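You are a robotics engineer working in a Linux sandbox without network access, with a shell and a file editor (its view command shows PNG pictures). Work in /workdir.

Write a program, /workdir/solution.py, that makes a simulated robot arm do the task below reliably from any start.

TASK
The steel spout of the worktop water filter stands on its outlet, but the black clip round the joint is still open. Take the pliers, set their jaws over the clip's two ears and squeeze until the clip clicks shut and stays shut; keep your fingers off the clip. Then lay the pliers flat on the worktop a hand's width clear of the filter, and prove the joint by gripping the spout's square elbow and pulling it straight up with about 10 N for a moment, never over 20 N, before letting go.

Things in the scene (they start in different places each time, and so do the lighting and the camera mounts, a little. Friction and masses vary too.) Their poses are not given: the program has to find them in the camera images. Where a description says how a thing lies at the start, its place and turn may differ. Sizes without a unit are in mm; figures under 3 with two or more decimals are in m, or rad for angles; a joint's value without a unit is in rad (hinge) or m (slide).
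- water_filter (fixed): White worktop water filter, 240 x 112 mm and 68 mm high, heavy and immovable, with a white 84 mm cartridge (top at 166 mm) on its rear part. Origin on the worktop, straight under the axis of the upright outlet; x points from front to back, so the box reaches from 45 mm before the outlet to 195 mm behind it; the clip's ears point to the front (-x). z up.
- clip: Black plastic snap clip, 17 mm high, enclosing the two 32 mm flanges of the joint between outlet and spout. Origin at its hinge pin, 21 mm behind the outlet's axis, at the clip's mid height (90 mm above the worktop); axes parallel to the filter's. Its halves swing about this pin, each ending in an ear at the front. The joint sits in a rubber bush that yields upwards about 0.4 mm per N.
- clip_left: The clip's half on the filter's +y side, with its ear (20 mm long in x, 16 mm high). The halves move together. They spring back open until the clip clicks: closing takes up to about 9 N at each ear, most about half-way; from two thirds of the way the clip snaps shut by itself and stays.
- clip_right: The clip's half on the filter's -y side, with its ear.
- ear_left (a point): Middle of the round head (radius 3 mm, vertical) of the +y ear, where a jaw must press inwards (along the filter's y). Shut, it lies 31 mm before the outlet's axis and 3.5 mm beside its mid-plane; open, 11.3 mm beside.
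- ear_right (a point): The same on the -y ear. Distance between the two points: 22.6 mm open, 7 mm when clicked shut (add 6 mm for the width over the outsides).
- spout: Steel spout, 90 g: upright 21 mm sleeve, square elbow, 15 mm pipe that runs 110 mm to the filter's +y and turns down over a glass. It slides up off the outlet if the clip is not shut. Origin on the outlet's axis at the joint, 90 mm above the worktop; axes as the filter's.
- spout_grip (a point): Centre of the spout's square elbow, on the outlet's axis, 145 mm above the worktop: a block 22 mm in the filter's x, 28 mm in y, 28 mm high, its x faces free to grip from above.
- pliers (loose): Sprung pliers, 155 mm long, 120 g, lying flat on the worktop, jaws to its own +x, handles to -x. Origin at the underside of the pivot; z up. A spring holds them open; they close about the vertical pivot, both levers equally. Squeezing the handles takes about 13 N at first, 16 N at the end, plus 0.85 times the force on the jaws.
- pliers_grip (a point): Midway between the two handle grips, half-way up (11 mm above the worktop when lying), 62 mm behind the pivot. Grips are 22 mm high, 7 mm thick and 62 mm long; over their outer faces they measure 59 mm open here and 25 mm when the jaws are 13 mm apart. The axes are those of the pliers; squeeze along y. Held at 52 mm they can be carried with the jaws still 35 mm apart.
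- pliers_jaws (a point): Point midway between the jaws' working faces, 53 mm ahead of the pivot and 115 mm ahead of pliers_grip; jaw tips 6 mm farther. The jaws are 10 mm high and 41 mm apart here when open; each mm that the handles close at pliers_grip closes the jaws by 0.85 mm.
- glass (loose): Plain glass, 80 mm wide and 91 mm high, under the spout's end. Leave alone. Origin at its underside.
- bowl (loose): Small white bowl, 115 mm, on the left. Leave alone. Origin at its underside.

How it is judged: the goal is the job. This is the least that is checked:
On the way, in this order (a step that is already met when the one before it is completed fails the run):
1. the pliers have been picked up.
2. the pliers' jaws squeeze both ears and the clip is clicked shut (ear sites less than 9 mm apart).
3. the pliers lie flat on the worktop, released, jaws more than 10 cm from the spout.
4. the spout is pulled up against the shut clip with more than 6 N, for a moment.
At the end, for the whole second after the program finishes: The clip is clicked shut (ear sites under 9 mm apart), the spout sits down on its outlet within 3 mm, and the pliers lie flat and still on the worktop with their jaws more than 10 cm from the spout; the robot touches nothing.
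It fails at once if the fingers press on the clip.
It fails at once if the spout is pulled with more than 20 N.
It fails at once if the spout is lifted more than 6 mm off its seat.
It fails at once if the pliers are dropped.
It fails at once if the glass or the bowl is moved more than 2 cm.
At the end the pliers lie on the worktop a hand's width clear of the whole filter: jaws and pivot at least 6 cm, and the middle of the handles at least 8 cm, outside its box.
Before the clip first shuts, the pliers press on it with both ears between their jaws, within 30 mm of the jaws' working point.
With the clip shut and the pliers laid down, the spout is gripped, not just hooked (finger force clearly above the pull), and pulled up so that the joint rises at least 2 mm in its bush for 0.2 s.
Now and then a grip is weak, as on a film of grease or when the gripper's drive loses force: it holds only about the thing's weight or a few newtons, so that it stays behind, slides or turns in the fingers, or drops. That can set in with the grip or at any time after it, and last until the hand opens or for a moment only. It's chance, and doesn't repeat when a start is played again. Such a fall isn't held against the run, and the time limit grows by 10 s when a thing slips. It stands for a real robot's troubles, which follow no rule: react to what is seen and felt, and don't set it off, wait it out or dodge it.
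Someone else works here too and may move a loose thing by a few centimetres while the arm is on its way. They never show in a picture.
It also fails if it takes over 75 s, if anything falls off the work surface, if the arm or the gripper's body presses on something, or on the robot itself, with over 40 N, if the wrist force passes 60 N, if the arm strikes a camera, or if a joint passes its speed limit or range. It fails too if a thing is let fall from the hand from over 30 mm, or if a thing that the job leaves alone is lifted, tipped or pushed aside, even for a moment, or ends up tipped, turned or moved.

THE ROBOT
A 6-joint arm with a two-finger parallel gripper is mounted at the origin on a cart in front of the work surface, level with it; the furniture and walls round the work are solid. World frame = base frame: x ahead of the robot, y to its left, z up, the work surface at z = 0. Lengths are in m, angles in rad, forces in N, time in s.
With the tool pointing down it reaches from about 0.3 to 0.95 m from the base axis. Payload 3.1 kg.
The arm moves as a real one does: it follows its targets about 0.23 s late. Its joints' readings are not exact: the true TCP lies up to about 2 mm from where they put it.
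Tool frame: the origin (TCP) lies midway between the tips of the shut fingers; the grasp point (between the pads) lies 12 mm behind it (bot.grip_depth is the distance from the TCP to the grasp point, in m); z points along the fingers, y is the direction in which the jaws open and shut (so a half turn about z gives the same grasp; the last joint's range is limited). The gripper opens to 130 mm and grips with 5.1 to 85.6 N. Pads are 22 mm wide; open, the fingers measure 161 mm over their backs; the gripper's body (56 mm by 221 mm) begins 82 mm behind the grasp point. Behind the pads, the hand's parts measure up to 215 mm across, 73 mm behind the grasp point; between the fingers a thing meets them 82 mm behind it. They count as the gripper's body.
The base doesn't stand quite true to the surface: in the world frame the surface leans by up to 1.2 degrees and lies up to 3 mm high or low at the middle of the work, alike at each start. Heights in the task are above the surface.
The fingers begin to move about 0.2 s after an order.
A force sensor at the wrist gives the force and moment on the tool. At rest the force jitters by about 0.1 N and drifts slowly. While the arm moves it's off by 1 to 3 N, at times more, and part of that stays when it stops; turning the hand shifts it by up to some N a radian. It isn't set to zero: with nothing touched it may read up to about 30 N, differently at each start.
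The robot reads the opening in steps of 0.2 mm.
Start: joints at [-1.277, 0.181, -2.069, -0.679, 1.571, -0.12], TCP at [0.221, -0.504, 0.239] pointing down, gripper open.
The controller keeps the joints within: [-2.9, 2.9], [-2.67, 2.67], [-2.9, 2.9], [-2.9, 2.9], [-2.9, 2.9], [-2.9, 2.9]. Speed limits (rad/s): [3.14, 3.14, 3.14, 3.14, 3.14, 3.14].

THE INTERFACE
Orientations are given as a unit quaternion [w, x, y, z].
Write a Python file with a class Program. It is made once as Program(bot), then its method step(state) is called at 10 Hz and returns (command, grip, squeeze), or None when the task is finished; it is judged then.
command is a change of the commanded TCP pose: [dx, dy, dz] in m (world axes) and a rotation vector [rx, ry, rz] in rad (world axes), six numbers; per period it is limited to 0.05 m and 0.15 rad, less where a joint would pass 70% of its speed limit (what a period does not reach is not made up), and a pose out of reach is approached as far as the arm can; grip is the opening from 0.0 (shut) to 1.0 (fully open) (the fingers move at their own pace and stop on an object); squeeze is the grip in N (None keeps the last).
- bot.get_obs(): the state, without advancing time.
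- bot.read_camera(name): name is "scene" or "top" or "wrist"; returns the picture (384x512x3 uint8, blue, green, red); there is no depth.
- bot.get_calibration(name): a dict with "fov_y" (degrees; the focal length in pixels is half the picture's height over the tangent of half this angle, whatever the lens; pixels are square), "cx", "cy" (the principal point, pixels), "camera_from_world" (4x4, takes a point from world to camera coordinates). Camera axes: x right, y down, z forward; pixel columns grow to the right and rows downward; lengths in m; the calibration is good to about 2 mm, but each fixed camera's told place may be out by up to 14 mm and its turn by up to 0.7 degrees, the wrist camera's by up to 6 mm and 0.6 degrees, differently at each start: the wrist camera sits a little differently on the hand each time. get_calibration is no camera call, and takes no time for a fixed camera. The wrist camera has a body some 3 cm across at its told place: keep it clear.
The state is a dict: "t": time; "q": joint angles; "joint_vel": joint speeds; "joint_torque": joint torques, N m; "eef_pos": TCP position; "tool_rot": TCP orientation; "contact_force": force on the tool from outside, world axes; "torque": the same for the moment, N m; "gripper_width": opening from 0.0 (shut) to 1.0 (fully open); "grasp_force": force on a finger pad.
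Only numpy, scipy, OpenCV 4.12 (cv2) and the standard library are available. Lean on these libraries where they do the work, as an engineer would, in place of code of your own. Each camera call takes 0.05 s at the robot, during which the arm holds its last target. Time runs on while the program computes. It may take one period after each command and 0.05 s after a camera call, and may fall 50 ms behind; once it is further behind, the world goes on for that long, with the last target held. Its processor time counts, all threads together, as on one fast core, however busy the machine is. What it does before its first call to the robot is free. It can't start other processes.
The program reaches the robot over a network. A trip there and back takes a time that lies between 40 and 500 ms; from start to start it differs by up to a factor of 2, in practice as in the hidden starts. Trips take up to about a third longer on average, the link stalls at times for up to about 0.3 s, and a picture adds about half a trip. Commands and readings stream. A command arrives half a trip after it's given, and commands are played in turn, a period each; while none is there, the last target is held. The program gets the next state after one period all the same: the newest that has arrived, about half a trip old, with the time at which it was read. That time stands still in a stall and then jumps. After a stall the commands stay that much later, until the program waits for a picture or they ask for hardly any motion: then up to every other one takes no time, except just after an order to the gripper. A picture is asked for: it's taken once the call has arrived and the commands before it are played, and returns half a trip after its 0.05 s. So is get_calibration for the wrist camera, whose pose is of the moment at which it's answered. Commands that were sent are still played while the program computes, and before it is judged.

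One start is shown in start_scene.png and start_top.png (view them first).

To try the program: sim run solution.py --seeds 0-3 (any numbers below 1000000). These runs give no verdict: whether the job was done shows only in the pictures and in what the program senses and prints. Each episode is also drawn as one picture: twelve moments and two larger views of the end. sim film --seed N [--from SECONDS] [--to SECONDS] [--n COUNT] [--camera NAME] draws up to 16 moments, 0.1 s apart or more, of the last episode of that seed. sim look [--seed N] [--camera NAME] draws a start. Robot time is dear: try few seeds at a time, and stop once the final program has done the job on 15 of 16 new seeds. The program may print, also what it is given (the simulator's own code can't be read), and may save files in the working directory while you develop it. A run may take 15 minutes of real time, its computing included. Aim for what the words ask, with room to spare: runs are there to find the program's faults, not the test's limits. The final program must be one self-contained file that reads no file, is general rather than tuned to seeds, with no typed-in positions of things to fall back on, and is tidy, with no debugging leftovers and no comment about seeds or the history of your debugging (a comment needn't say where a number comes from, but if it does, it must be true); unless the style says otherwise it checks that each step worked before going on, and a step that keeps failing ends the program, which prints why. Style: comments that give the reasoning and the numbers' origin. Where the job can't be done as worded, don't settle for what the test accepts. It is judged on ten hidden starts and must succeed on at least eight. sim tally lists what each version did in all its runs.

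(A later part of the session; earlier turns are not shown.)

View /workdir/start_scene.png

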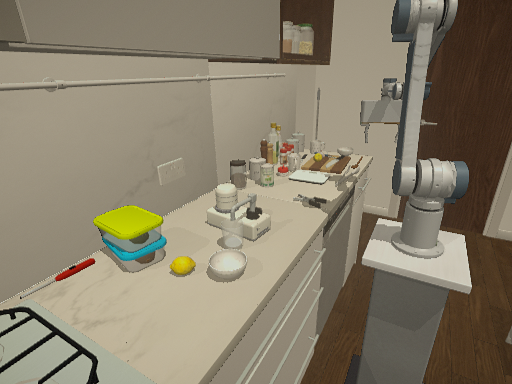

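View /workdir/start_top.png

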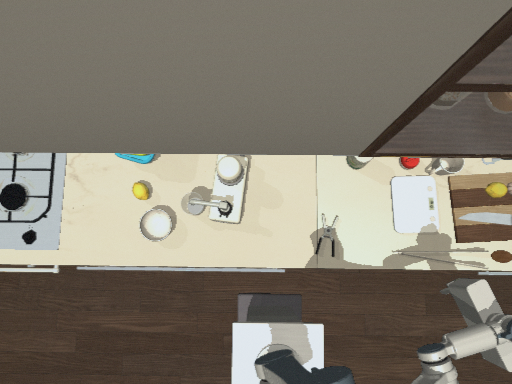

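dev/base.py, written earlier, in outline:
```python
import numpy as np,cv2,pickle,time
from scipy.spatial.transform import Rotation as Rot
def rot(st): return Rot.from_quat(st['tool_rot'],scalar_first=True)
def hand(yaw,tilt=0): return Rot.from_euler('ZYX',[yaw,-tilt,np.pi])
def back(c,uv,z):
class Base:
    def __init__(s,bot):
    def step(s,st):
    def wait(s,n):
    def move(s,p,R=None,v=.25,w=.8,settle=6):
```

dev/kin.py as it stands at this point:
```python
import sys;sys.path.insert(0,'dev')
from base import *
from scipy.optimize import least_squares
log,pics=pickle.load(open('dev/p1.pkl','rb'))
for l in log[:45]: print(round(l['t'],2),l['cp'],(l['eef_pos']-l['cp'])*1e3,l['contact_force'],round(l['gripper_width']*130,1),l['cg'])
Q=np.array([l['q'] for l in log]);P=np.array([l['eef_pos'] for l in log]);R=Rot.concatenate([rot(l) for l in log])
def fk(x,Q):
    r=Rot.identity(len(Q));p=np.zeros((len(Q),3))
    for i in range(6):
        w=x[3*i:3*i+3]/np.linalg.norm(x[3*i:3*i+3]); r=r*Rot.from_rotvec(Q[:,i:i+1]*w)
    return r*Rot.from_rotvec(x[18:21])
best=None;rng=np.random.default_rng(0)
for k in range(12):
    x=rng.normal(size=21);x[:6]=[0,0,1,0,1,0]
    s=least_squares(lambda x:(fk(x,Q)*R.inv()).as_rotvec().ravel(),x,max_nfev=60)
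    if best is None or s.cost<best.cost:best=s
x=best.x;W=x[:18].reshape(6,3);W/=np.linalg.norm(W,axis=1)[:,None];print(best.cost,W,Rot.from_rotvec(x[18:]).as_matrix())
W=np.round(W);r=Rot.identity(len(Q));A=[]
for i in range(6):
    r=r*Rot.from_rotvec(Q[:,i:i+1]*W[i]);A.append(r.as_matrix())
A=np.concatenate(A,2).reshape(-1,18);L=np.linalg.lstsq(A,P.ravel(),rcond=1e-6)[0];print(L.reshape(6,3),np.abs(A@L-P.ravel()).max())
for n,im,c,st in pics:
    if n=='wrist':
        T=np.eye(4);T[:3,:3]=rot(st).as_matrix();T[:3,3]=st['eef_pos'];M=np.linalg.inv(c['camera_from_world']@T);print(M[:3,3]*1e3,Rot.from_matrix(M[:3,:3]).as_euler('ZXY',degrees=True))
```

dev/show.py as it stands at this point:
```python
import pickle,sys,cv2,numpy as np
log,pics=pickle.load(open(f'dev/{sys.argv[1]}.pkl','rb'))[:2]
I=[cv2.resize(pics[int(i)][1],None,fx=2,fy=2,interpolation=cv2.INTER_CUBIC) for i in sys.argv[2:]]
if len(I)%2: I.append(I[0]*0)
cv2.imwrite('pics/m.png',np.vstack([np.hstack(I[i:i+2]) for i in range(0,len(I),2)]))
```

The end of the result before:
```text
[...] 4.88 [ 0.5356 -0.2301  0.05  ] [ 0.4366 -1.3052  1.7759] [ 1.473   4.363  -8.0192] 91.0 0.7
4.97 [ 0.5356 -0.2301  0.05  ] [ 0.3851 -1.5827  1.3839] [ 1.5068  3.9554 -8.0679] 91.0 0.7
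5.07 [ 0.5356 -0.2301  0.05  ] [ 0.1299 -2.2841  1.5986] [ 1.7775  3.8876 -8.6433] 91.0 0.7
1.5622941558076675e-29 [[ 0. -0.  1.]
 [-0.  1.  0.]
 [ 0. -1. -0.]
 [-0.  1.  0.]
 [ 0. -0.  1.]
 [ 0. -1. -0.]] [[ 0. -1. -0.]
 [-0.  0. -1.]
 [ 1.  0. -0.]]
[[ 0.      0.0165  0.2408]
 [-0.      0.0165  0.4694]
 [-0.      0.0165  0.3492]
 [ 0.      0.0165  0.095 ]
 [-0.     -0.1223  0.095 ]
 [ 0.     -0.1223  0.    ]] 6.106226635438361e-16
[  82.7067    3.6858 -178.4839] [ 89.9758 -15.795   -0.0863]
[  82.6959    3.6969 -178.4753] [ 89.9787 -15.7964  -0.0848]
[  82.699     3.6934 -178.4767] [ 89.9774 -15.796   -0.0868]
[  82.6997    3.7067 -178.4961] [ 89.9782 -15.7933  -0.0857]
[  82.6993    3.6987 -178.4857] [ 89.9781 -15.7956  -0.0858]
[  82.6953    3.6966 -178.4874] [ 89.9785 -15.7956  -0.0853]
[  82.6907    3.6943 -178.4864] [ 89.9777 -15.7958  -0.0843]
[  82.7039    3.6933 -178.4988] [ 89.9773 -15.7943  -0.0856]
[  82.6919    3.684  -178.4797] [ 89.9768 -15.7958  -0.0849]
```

```bash
cd /workdir; mkdir -p dev/wr; for s in 0 1 2 3 4 5 11 20 23; do f=$(sim look --seed $s --camera wrist | cut -d' ' -f2); cp $f dev/wr/$s.png; done
cat > dev/t.py <<'E'
import cv2,numpy as np,pickle
def edge(im):
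    g=cv2.GaussianBlur(im.astype('f4'),(0,0),sigmaX=2,sigmaY=.8);d=np.linalg.norm(np.gradient(g,axis=0),axis=2)
    xs=np.arange(4,508,2);ys=[]
    for x in xs:
        c=d[310:382,x];pk=[i for i in range(1,71) if c[i]>c[i-1] and c[i]>=c[i+1] and c[i]>4]
        if not pk: ys.append(0);continue
        i=pk[-1];ys.append(310+i+.5*(c[i-1]-c[i+1])/(c[i-1]-2*c[i]+c[i+1]))
    ys=np.array(ys);k=abs(ys-np.median(ys))<8
    for t in (3,2,1,.6): p=np.polyfit((xs[k]-256)/256,ys[k],2);k=abs(np.polyval(p,(xs-256)/256)-ys)<t
    return p.round(2),k.sum()
S=(0,1,2,3,4,5,11,20,23);I=[cv2.imread(f'dev/wr/{s}.png') for s in S]
for s,i in zip(S,I):print(s,edge(i))
for p in pickle.load(open('dev/p1.pkl','rb'))[1]:
    if p[0]=='wrist':print(edge(p[1]))
cv2.imwrite('pics/m.png',np.vstack([np.hstack(I[i:i+3]) for i in (0,3,6)]))
E
python3 dev/t.py
```

View /workdir/pics/m.png

```text
0 (array([-2.6000e-01, -1.8000e+00,  3.4335e+02]), np.int64(178))
1 (array([ 1.6000e-01, -1.1300e+00,  3.3803e+02]), np.int64(195))
2 (array([-2.2000e-01,  1.6700e+00,  3.4143e+02]), np.int64(212))
3 (array([ -1.33,  -0.93, 332.33]), np.int64(158))
4 (array([  0.41,  -1.22, 311.75]), np.int64(170))
5 (array([0., 0., 0.]), np.int64(252))
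11 (array([6.0000e-02, 1.3800e+00, 3.3866e+02]), np.int64(212))
20 (array([-6.0000e-02, -1.1100e+00,  3.3186e+02]), np.int64(227))
23 (array([-2.9000e-01,  1.2400e+00,  3.4465e+02]), np.int64(181))
(array([-2.8000e-01, -1.7400e+00,  3.4394e+02]), np.int64(238))
(array([ -0.9 ,  -2.07, 344.24]), np.int64(239))
(array([ 2.0000e-02, -1.9100e+00,  3.4372e+02]), np.int64(228))
(array([-1.400e-01, -2.070e+00,  3.434e+02]), np.int64(181))
(array([ 3.3000e-01, -2.0200e+00,  3.4345e+02]), np.int64(228))
(array([ -1.06,  -2.07, 344.22]), np.int64(244))
(array([ -0.53,  -1.92, 343.8 ]), np.int64(231))
(array([  0.51,  -2.09, 342.99]), np.int64(236))
(array([ 3.0000e-02, -2.2300e+00,  3.4347e+02]), np.int64(191))
```

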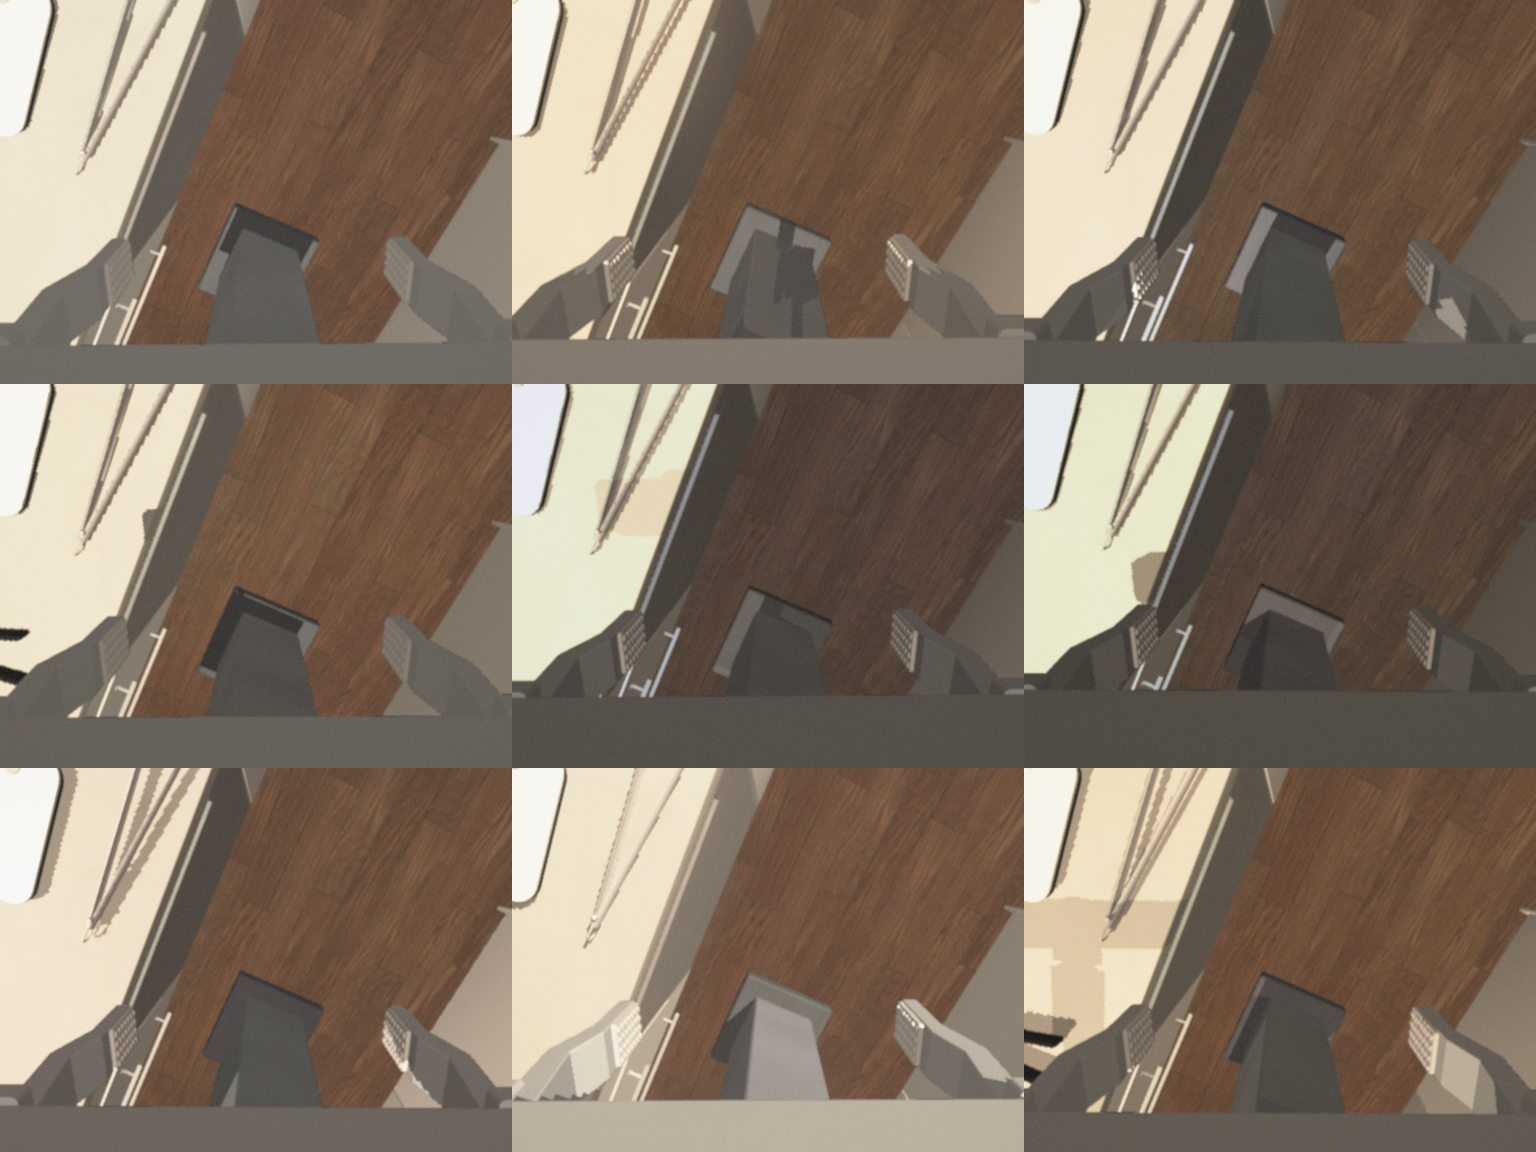

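```bash
cd /workdir; cat dev/base.py - > dev/p2.py <<'E'
class Program(Base):
    name='p2'
    def run(s):
        F=np.array([0.6494,0.0108,0.09]);P=np.array([0.5756,-0.2301,0.01])
        def view(X,yaw,roll,tilt,off):
            R=Rot.from_euler('ZXY',[yaw,roll,-tilt])*hand(0)
            yield from s.move(X-R.apply(off),R,w=.7,settle=5);s.snap()
        yield from view(P,0,0,0,[.06,0,.14])
        for a in [(0,0,0,[.06,0,.03]),(0,0,.3,[.04,.08,.05]),(0,0,.3,[.04,-.08,.05]),(0,.6,.1,[.04,0,.09]),(0,-.45,.1,[.04,0,.12]),(0,0,-.35,[.06,0,.09]),(1.4,0,0,[.06,0,.09]),(1.4,0,.6,[.03,0,.09]),(0,0,0,[.06,0,.09]),(-1.4,0,0,[.06,0,.09]),(0,0,0,[.08,0,.2])]:
            yield from view(P,*a)
        y=-.3
        for a in [(y,0,0,[.09,0,.12]),(y,0,0,[.095,0.04,.02]),(y,0,0,[.095,-0.05,.02]),(y,0,0,[.13,0,.0]),(y,.6,0,[.095,0,.03]),(y,-.5,0,[.095,0,.03]),(y,0,0,[.09,0,.11]),(y-1.57,0,0,[0,0,.11]),(y-1.57,0,0,[.06,0,.11]),(y-1.57,0,-.4,[0,0,.12])]:
            yield from view(F,*a)
E
sim run dev/p2.py --seeds 0 | cut -c1-170
python3 -c "
import pickle,cv2,numpy as np
I=[p[1] for p in pickle.load(open('dev/p2.pkl','rb'))[1]];I+=[I[0]*0]*2
cv2.imwrite('pics/m.png',np.vstack([np.hstack(I[i:i+4]) for i in range(0,24,4)]))"
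```

View /workdir/pics/m.png

```text
seed 0: ran (42.11 s)
  peaks (forces smoothed over 0.04 s; joint_speed as a share of its limit): {'wrist_N': 3.02, 'joint_speed': 0.55}
  printed:
    0 wrist 2.38 [ 0.5154 -0.233   0.1546] [-0.175  -2.8938  4.5661] [-0.0009 -0.0106 -0.0019] [-0.5434  0.3586 -2.1569 -0.9542  1.5755 -0.5415] [ 1.03    4.3292 -8.1723]
    1 wrist 3.59 [ 0.516  -0.2331  0.0451] [ 0.3842 -2.9514  5.124 ] [-0.0018 -0.0114 -0.0013] [-0.5428  0.619  -2.2403 -1.2991  1.5752 -0.5415] [ 1.108   4.594  -7.8567]
    2 wrist 4.8 [ 0.5226 -0.1534  0.0505] [-0.0437 -3.3089  4.5963] [-0.002  -0.0097 -0.0022] [-0.4684  0.7693 -2.4883 -1.9661  1.7065 -0.4474] [ 1.3216  4.2413 -8.3509] 
    3 wrist 6.21 [ 0.5236 -0.3108  0.0504] [ 0.9461 -0.7352  4.4559] [-0.0002 -0.0106  0.0016] [-0.7269  0.7444 -2.2847 -1.6935  1.7755 -0.7043] [ 1.596   4.6279 -8.1227]
    4 wrist 7.91 [ 0.5268 -0.2812  0.0854] [ 0.0071 -2.7591  4.8298] [-0.0018 -0.0082 -0.0071] [-0.7979  0.583  -1.9023 -0.5394  2.0599 -0.8571] [ 1.6206  4.5115 -7.7252]
    5 wrist 10.12 [ 0.5239 -0.1828  0.1185] [ 0.1232 -2.8511  4.6283] [-0.0001 -0.0109  0.0023] [-0.285   0.575  -2.3966 -1.65    1.1766 -0.3578] [ 1.542   3.9895 -8.0395
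    6 wrist 11.82 [ 0.5503 -0.2319  0.1196] [ 0.1688 -1.8     4.4442] [-0.0021 -0.0106  0.0006] [-0.4492  0.5232 -1.8043 -0.4497  1.4237 -0.4266] [ 1.5079  4.3103 -7.4713
    7 wrist 14.64 [ 0.5655 -0.292   0.1046] [ 0.0651 -2.7591  4.617 ] [ 0.01   -0.0029 -0.001 ] [-0.5843  0.557  -1.9908 -0.9739  1.5807 -1.9833] [ 1.4224  2.7421 -7.9132
    8 wrist 16.25 [ 0.5631 -0.3064  0.0719] [ 0.3802 -1.7777  4.5161] [ 0.0095 -0.0016  0.0001] [-0.7836  0.6716 -1.7608 -0.4795  2.0582 -2.2798] [ 1.4781  2.7486 -8.1853
    9 wrist 19.18 [ 0.5157 -0.2329  0.1046] [ 0.0849 -2.8301  4.5772] [-0.0012 -0.0108 -0.0019] [-0.543   0.47   -2.2056 -1.1146  1.5753 -0.5411] [ 1.6027  4.2222 -7.8995
    10 wrist 21.88 [ 0.5653 -0.1736  0.1045] [-0.0798 -2.6511  4.5444] [-0.0101 -0.0006 -0.0014] [-0.4059  0.5009 -2.1275 -1.0622  1.5618  0.9954] [ 2.7606  4.753  -8.079
    11 wrist 24.68 [ 0.4956 -0.2328  0.2145] [-0.0224 -2.7308  4.46  ] [-0.0012 -0.0103 -0.0011] [-0.5619  0.2139 -2.1233 -0.7758  1.5752 -0.5608] [ 1.2162  4.623  -7.739
    12 wrist 26.59 [0.5634 0.0344 0.2146] [-0.0546 -2.9784  4.6365] [-0.0039 -0.0098 -0.0023] [-0.0546  0.2443 -2.0798 -0.7634  1.5674  0.2477] [ 1.2678  4.2392 -7.7662] 
    13 wrist 27.81 [0.5708 0.074  0.1158] [ 0.3542 -3.1167  5.7635] [-0.0042 -0.0104 -0.0016] [ 0.016   0.4567 -2.1684 -1.0646  1.5664  0.3175] [ 1.5468  4.5328 -7.6532] 
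    14 wrist 28.91 [ 0.5441 -0.009   0.1145] [ 0.213  -0.0666  4.469 ] [-0.0006 -0.01    0.0016] [-0.1383  0.4199 -2.2574 -1.1164  1.5716  0.1601] [ 1.381   4.4951 -7.709
    15 wrist 29.93 [0.5254 0.0463 0.0947] [ 0.1732 -2.9554  4.7416] [-0.0039 -0.01   -0.0017] [-0.0358  0.4518 -2.3206 -1.2117  1.5673  0.2659] [ 1.6803  4.7792 -7.8786] 
    16 wrist 31.62 [0.5533 0.0213 0.1192] [-0.3434 -1.4158  4.4704] [-0.005  -0.0071 -0.0043] [-0.3379  0.4852 -2.3389 -1.2387  2.168  -0.0406] [ 1.1792  3.7062 -7.4389] 
    17 wrist 33.93 [0.5629 0.0498 0.1209] [-0.0298 -2.7715  4.5334] [-0.0034 -0.0093  0.0031] [ 0.1598  0.4818 -2.0112 -0.6939  1.1213  0.5116] [ 1.4065  4.3637 -8.0991] 
    18 wrist 35.46 [0.5634 0.0354 0.2044] [-0.0163 -1.9581  4.3784] [-0.0045 -0.0092  0.0002] [-0.0525  0.2621 -2.0942 -0.7949  1.5668  0.2473] [ 1.4318  4.385  -7.8221] 
    19 wrist 38.46 [0.6494 0.0081 0.2046] [-0.015  -2.7193  4.5691] [-0.0096  0.0041 -0.0016] [-0.0855  0.4101 -1.8475 -0.6835  1.5609  1.7861] [ 3.4264  4.2481 -7.7664] 
    20 wrist 39.48 [0.667  0.0652 0.2046] [-0.0531 -2.9264  4.5667] [-0.0093  0.0043 -0.0016] [ 0.0023  0.4461 -1.7851 -0.6561  1.5615  1.874 ] [ 3.0593  4.4288 -7.7298] 
    21 wrist 40.78 [ 0.6358 -0.0347  0.205 ] [ 0.1959 -0.7982  4.4631] [-0.0105  0.0051  0.0027] [-0.3061  0.3872 -1.9531 -0.7637  1.9592  1.5605] [ 2.955   4.0074 -7.719
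seed 0 drawn, picture: /workdir/pics/film_3_0.png
1 run
```

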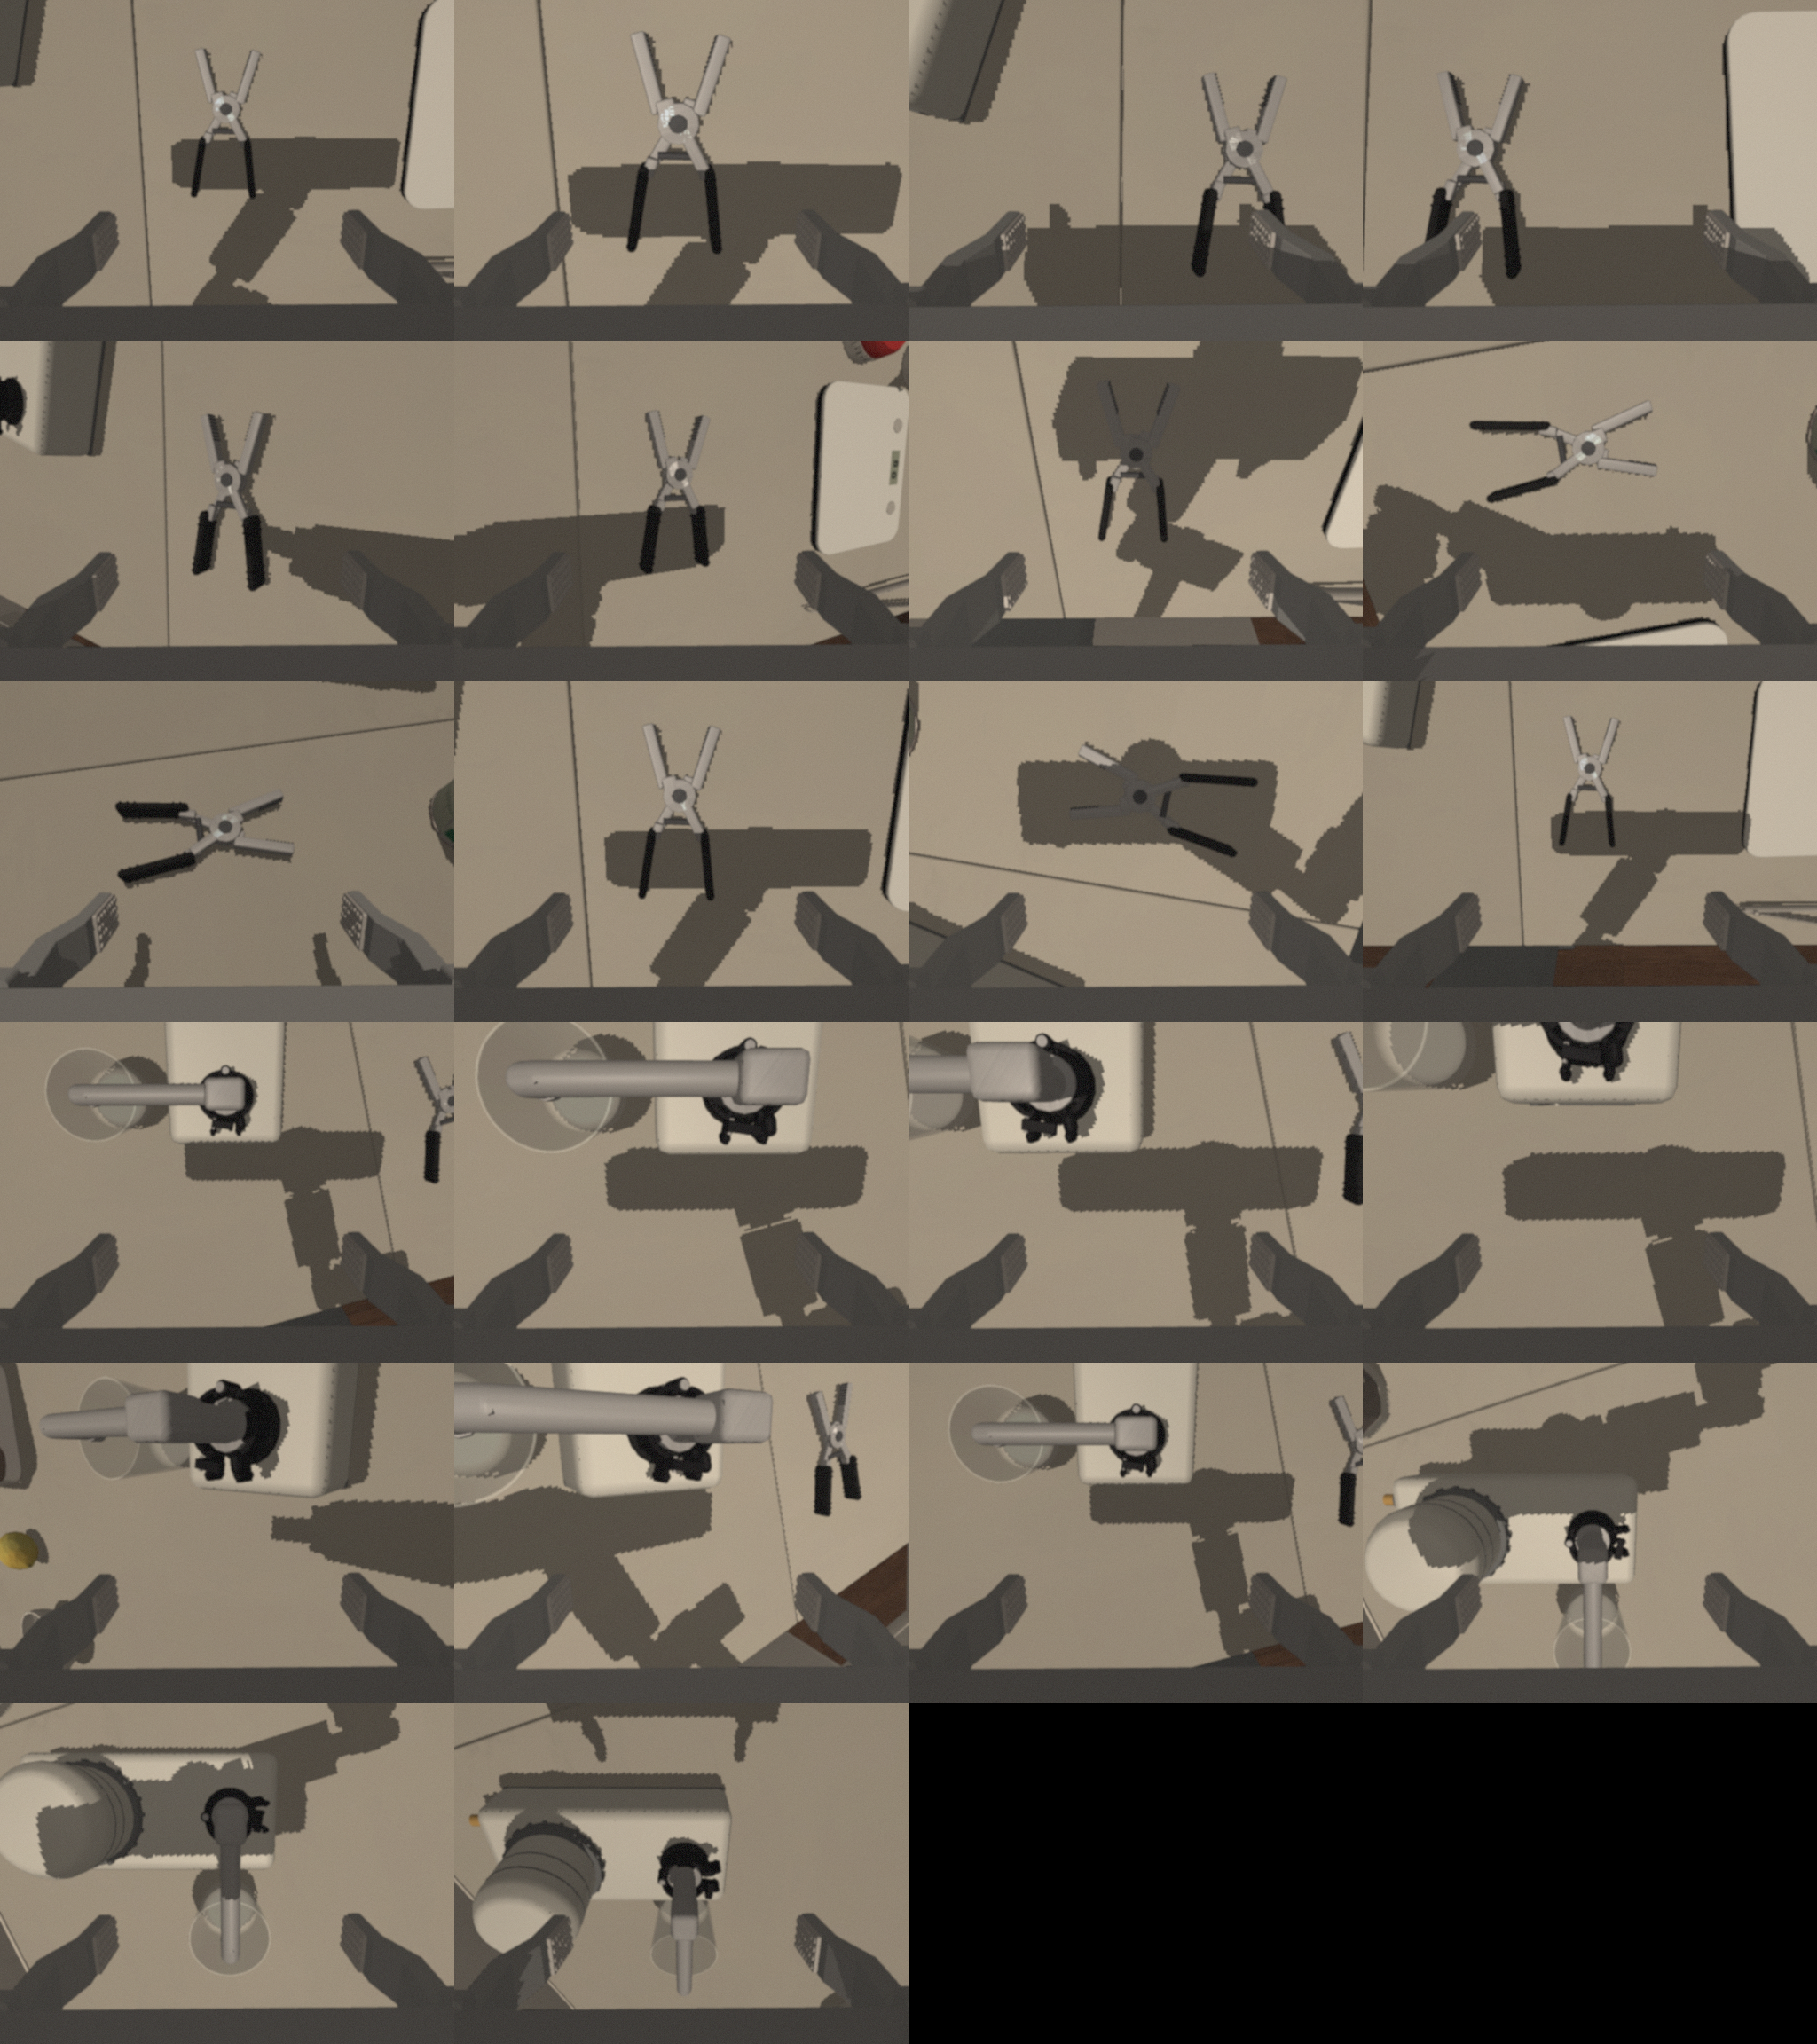

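```bash
cd /workdir; cat > dev/ba.py <<'E'
import sys;sys.path.insert(0,'dev')
from base import *
from scipy.optimize import least_squares
from scipy.ndimage import map_coordinates
log,pics=pickle.load(open('dev/p2.pkl','rb'))
k=2048/1817
riv=[(226,109),(678,124),(1244,149),(1474,147),(226,480),(680,474),(1136,454),(1588,448),(225,827),(679,796),(1139,796),(1589,768)]
pin={12:(225,1070),13:(750,1044),14:(1042,1041),16:(220,1386),17:(684,1385),18:(1136,1409),20:(206,1817),21:(664,1864)}
def refine(im,uv,r,sg):
    g=np.log(im.astype('f4').mean(2)+5) if 0 else im.astype('f4').mean(2)
    for it in range(4):
        a=np.linspace(0,6.283,32,endpoint=False);d=np.c_[np.cos(a),np.sin(a)];t=np.arange(1,r*1.5,.1)
        p=uv+d[:,None]*t[:,None];v=map_coordinates(g,[p[...,1],p[...,0]],order=3);e=uv+d*t[np.argmax(sg*np.gradient(v,axis=1),1)][:,None]
        s=least_squares(lambda x:np.linalg.norm(e-x[:2],axis=1)-x[2],[*uv,r],loss='cauchy',f_scale=.3).x;uv=s[:2]
    return s
def TT(st): T=np.eye(4);T[:3,:3]=rot(st).as_matrix();T[:3,3]=st['eef_pos'];return T
obs=[]
for i,u in list(enumerate(riv))+list(pin.items()):
    n,im,c,st=pics[i];X=[.575,-.23,.015,1] if i<12 else [.67,0,.1,1];z=(c['camera_from_world']@X)[2]
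    s=refine(im,np.array(u)*k%[512,384],(.0055 if i<12 else .003)*369/z,1 if i<12 else -1);obs.append((i,s[:2]));print(i,s,s[2]*z/369*1e3)
c=pics[0][2];C0=c['camera_from_world']@TT(pics[0][3]);f=192/np.tan(np.radians(c['fov_y'])/2);print(c,f)
def cam(x):
    D=np.eye(4);D[:3,:3]=Rot.from_rotvec(x[3:6]).as_matrix();D[:3,3]=x[:3];return D@C0
for fw in (1e5,20):
  def res(x):
    r=[]
    for i,uv in obs:
        p=cam(x)@np.linalg.inv(TT(pics[i][3]))@np.r_[x[6:9] if i<12 else x[9:12],1];r+=list(f*(1+x[12])*p[:2]/p[2]+[c['cx'],c['cy']]-uv)
    return np.r_[r,x[12]*fw]
  s=least_squares(res,[0]*6+[.575,-.23,.015,.67,0,.1,0]);print(s.x*1e3,'\n',np.sqrt(np.diag(np.linalg.inv(s.jac.T@s.jac)))*500,'\n',s.fun[:-1].reshape(-1,2).T.round(1),np.linalg.inv(cam(s.x)))
  if fw>100: pickle.dump((cam(s.x),s.x),open('dev/cam0.pkl','wb'))
print([round(float(np.sign(pics[i][3]['q'][0]-pics[i-1][3]['q'][0]))) for i,_ in obs])
for l in log:
    if 4.7<l['t']<6.6 or 27.7<l['t']<29.2: print(round(l['t'],2),(l['eef_pos']-l['cp'])*1e3,l['joint_torque'][:3])
E
python3 dev/ba.py
```

```text
0 [254.3064 122.4733   6.8724] 5.83618653384001
1 [251.8595 139.4089  10.3308] 5.822195856945005
2 [378.5519 167.5252   9.3733] 5.883667733303272
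3 [126.0304 166.2378   9.3365] 5.858144927257399
4 [254.6722 156.4531   7.3243] 5.402593768447597
5 [254.4118 150.5682   6.8614] 5.543891171412571
6 [256.1267 127.9899   7.6962] 5.534929774338235
7 [253.8702 120.8524   7.9864] 5.72020966922702
8 [253.5417 163.378    7.4456] 5.513963775150386
9 [253.3276 128.8224   8.05  ] 5.785495512763161
10 [260.3798 129.622    8.0231] 5.776047315236794
11 [255.2493  97.7093   5.8607] 5.811459919319007
12 [253.7987  54.4065   4.0228] 3.0039268515857356
13 [332.8926  25.2343   6.006 ] 2.91295431914946
14 [149.9989  21.0147   6.4124] 3.0840078104471917
16 [247.1144  27.0664   5.3969] 2.7246048297477623
17 [259.1802  24.7662   5.9994] 3.066120172713641
18 [256.1551  52.0152   4.2485] 3.0567537171966435
20 [231.4563 127.5479   3.8697] 2.926525144310529
21 [236.8159 179.1643   2.5403] 2.088981754002198
{'fov_y': 54.99783265938381, 'cx': 259.3270242763023, 'cy': 192.21376845000958, 'camera_from_world': array([[-0.0019, -1.    , -0.0005, -0.2353],
       [-0.9651,  0.0017,  0.262 ,  0.4883],
       [-0.262 ,  0.001 , -0.9651,  0.4787],
       [ 0.    ,  0.    ,  0.    ,  1.    ]])} 368.8456009550443
[  -1.941     3.9681   -0.8184   12.1456   13.1367    5.3396  571.9572 -230.264    14.9564  667.9658    3.8669   97.9208   -0.    ] 
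 [0.5583 0.5281 0.5054 1.9206 2.0474 2.0232 0.1544 0.156  0.3546 0.2016 0.217  0.3064 0.005 ] 
 [[ 0.7 -2.   0.5  1.6 -0.7  0.6 -1.4 -2.6 -2.  -0.1  0.9  1.4  1.4 -0.5  3.9  3.3 -4.4  0.4  1.  -2.6]
 [-1.   0.4 -0.6  1.1 -1.1 -1.4 -0.1 -0.9 -1.  -0.8 -2.6 -2.1 -1.2 -0.2  1.3 -1.5  2.1 -0.6 -4.8 14.9]] [[ 0.0015 -0.9589 -0.2839  0.0863]
 [ 0.9999  0.0058 -0.0145  0.0056]
 [ 0.0155 -0.2838  0.9588 -0.1766]
 [ 0.      0.      0.      1.    ]]
[  -0.366    14.0051  -28.4844   54.7332    6.1152    6.8033  572.4626 -230.4417   16.4561  668.2185    4.1151   97.6168 -146.5065] 
 [0.5767 0.7572 1.382  3.0448 2.1259 2.0268 0.162  0.1606 0.3684 0.2053 0.2197 0.2995 7.155 ] 
 [[ 0.5 -1.4 -1.6  3.9 -1.8  1.2 -1.3 -1.9 -1.4  0.1 -0.   0.9  0.9  2.1  0.4  3.7 -4.6 -0.2  1.6 -1.8]
 [-1.3  2.3 -0.3  0.9 -2.  -2.8  0.9  0.4 -2.3 -0.5 -1.9 -1.6  0.9 -0.8 -0.3 -1.9  1.6  1.5 -3.9 11.4]] [[ 0.0047 -0.9459 -0.3244  0.0867]
 [ 0.9999  0.0074 -0.0073  0.0037]
 [ 0.0093 -0.3244  0.9459 -0.147 ]
 [ 0.      0.      0.      1.    ]]
[-1, 1, 1, -1, -1, 1, -1, -1, -1, 1, 1, -1, 1, 1, -1, -1, 1, -1, 1, -1]
4.9 [-0.0242  4.8238  4.597 ] [  1.4858 -21.8735   0.6408]
4.99 [ 0.0185 27.1058  4.6225] [ -3.6875 -23.5814   3.0956]
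5.09 [-0.5803 55.3367  3.9378] [ -4.843  -32.8557   6.7832]
5.19 [-0.4889 77.4648  2.894 ] [ -4.7357 -33.6641   6.9036]
5.3 [ 0.1585 84.3579  2.6707] [ -3.8861 -33.7238   7.2347]
5.39 [ 0.5721 79.6001  2.4609] [ -2.6928 -33.9197   7.42  ]
5.5 [ 0.5605 54.2435  2.3752] [ -1.7    -34.3442   7.549 ]
5.6 [-0.7552 26.853   2.462 ] [  1.3603 -35.2194   7.1908]
5.69 [-1.1475 11.6268  2.6542] [  0.0306 -35.5702   7.8448]
5.8 [-1.063   2.8241  3.2041] [ -1.1727 -35.4728   8.521 ]
5.89 [-0.7075 -0.146   3.6613] [ -1.7672 -35.4802   8.8374]
5.99 [-0.3281 -1.4352  4.0445] [ -1.9031 -35.5073   9.0222]
6.3 [ 0.616  -2.1461  3.6702] [ -2.1635 -35.5677   9.1199]
6.41 [-0.0649 -4.8148  1.1511] [ -2.2022 -36.4195   9.4112]
6.5 [-0.7024 -8.0246 -2.4169] [ -2.4427 -37.4798   9.8892]
27.9 [4.1881 9.6531 5.27  ] [  1.479  -21.1836   7.8465]
28.01 [13.0168 39.4721  4.8078] [ -4.4254 -26.8192   7.2382]
28.1 [19.6777 62.9993  3.3058] [ -5.3499 -33.6367   7.465 ]
28.2 [18.4017 57.2175  3.1623] [ -4.0583 -31.8101   7.1863]
28.3 [11.5676 33.2324  3.1703] [ -1.6775 -30.7508   7.6566]
28.41 [ 5.2725 10.6127  3.214 ] [  0.3717 -30.8069   7.5643]
28.51 [2.196  2.3103 3.5732] [ -1.2137 -30.1047   7.5448]
28.61 [ 0.9088 -1.0074  3.9891] [ -1.7562 -30.0465   7.394 ]
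28.71 [ 0.3726 -2.0353  4.2539] [ -1.9236 -30.0952   7.3466]
29.01 [  4.8928 -15.1781   9.5421] [ -2.1716 -30.0624   7.0543]
29.11 [ 13.8679 -44.7625  19.4986] [  2.0875 -23.9506   6.7199]
```

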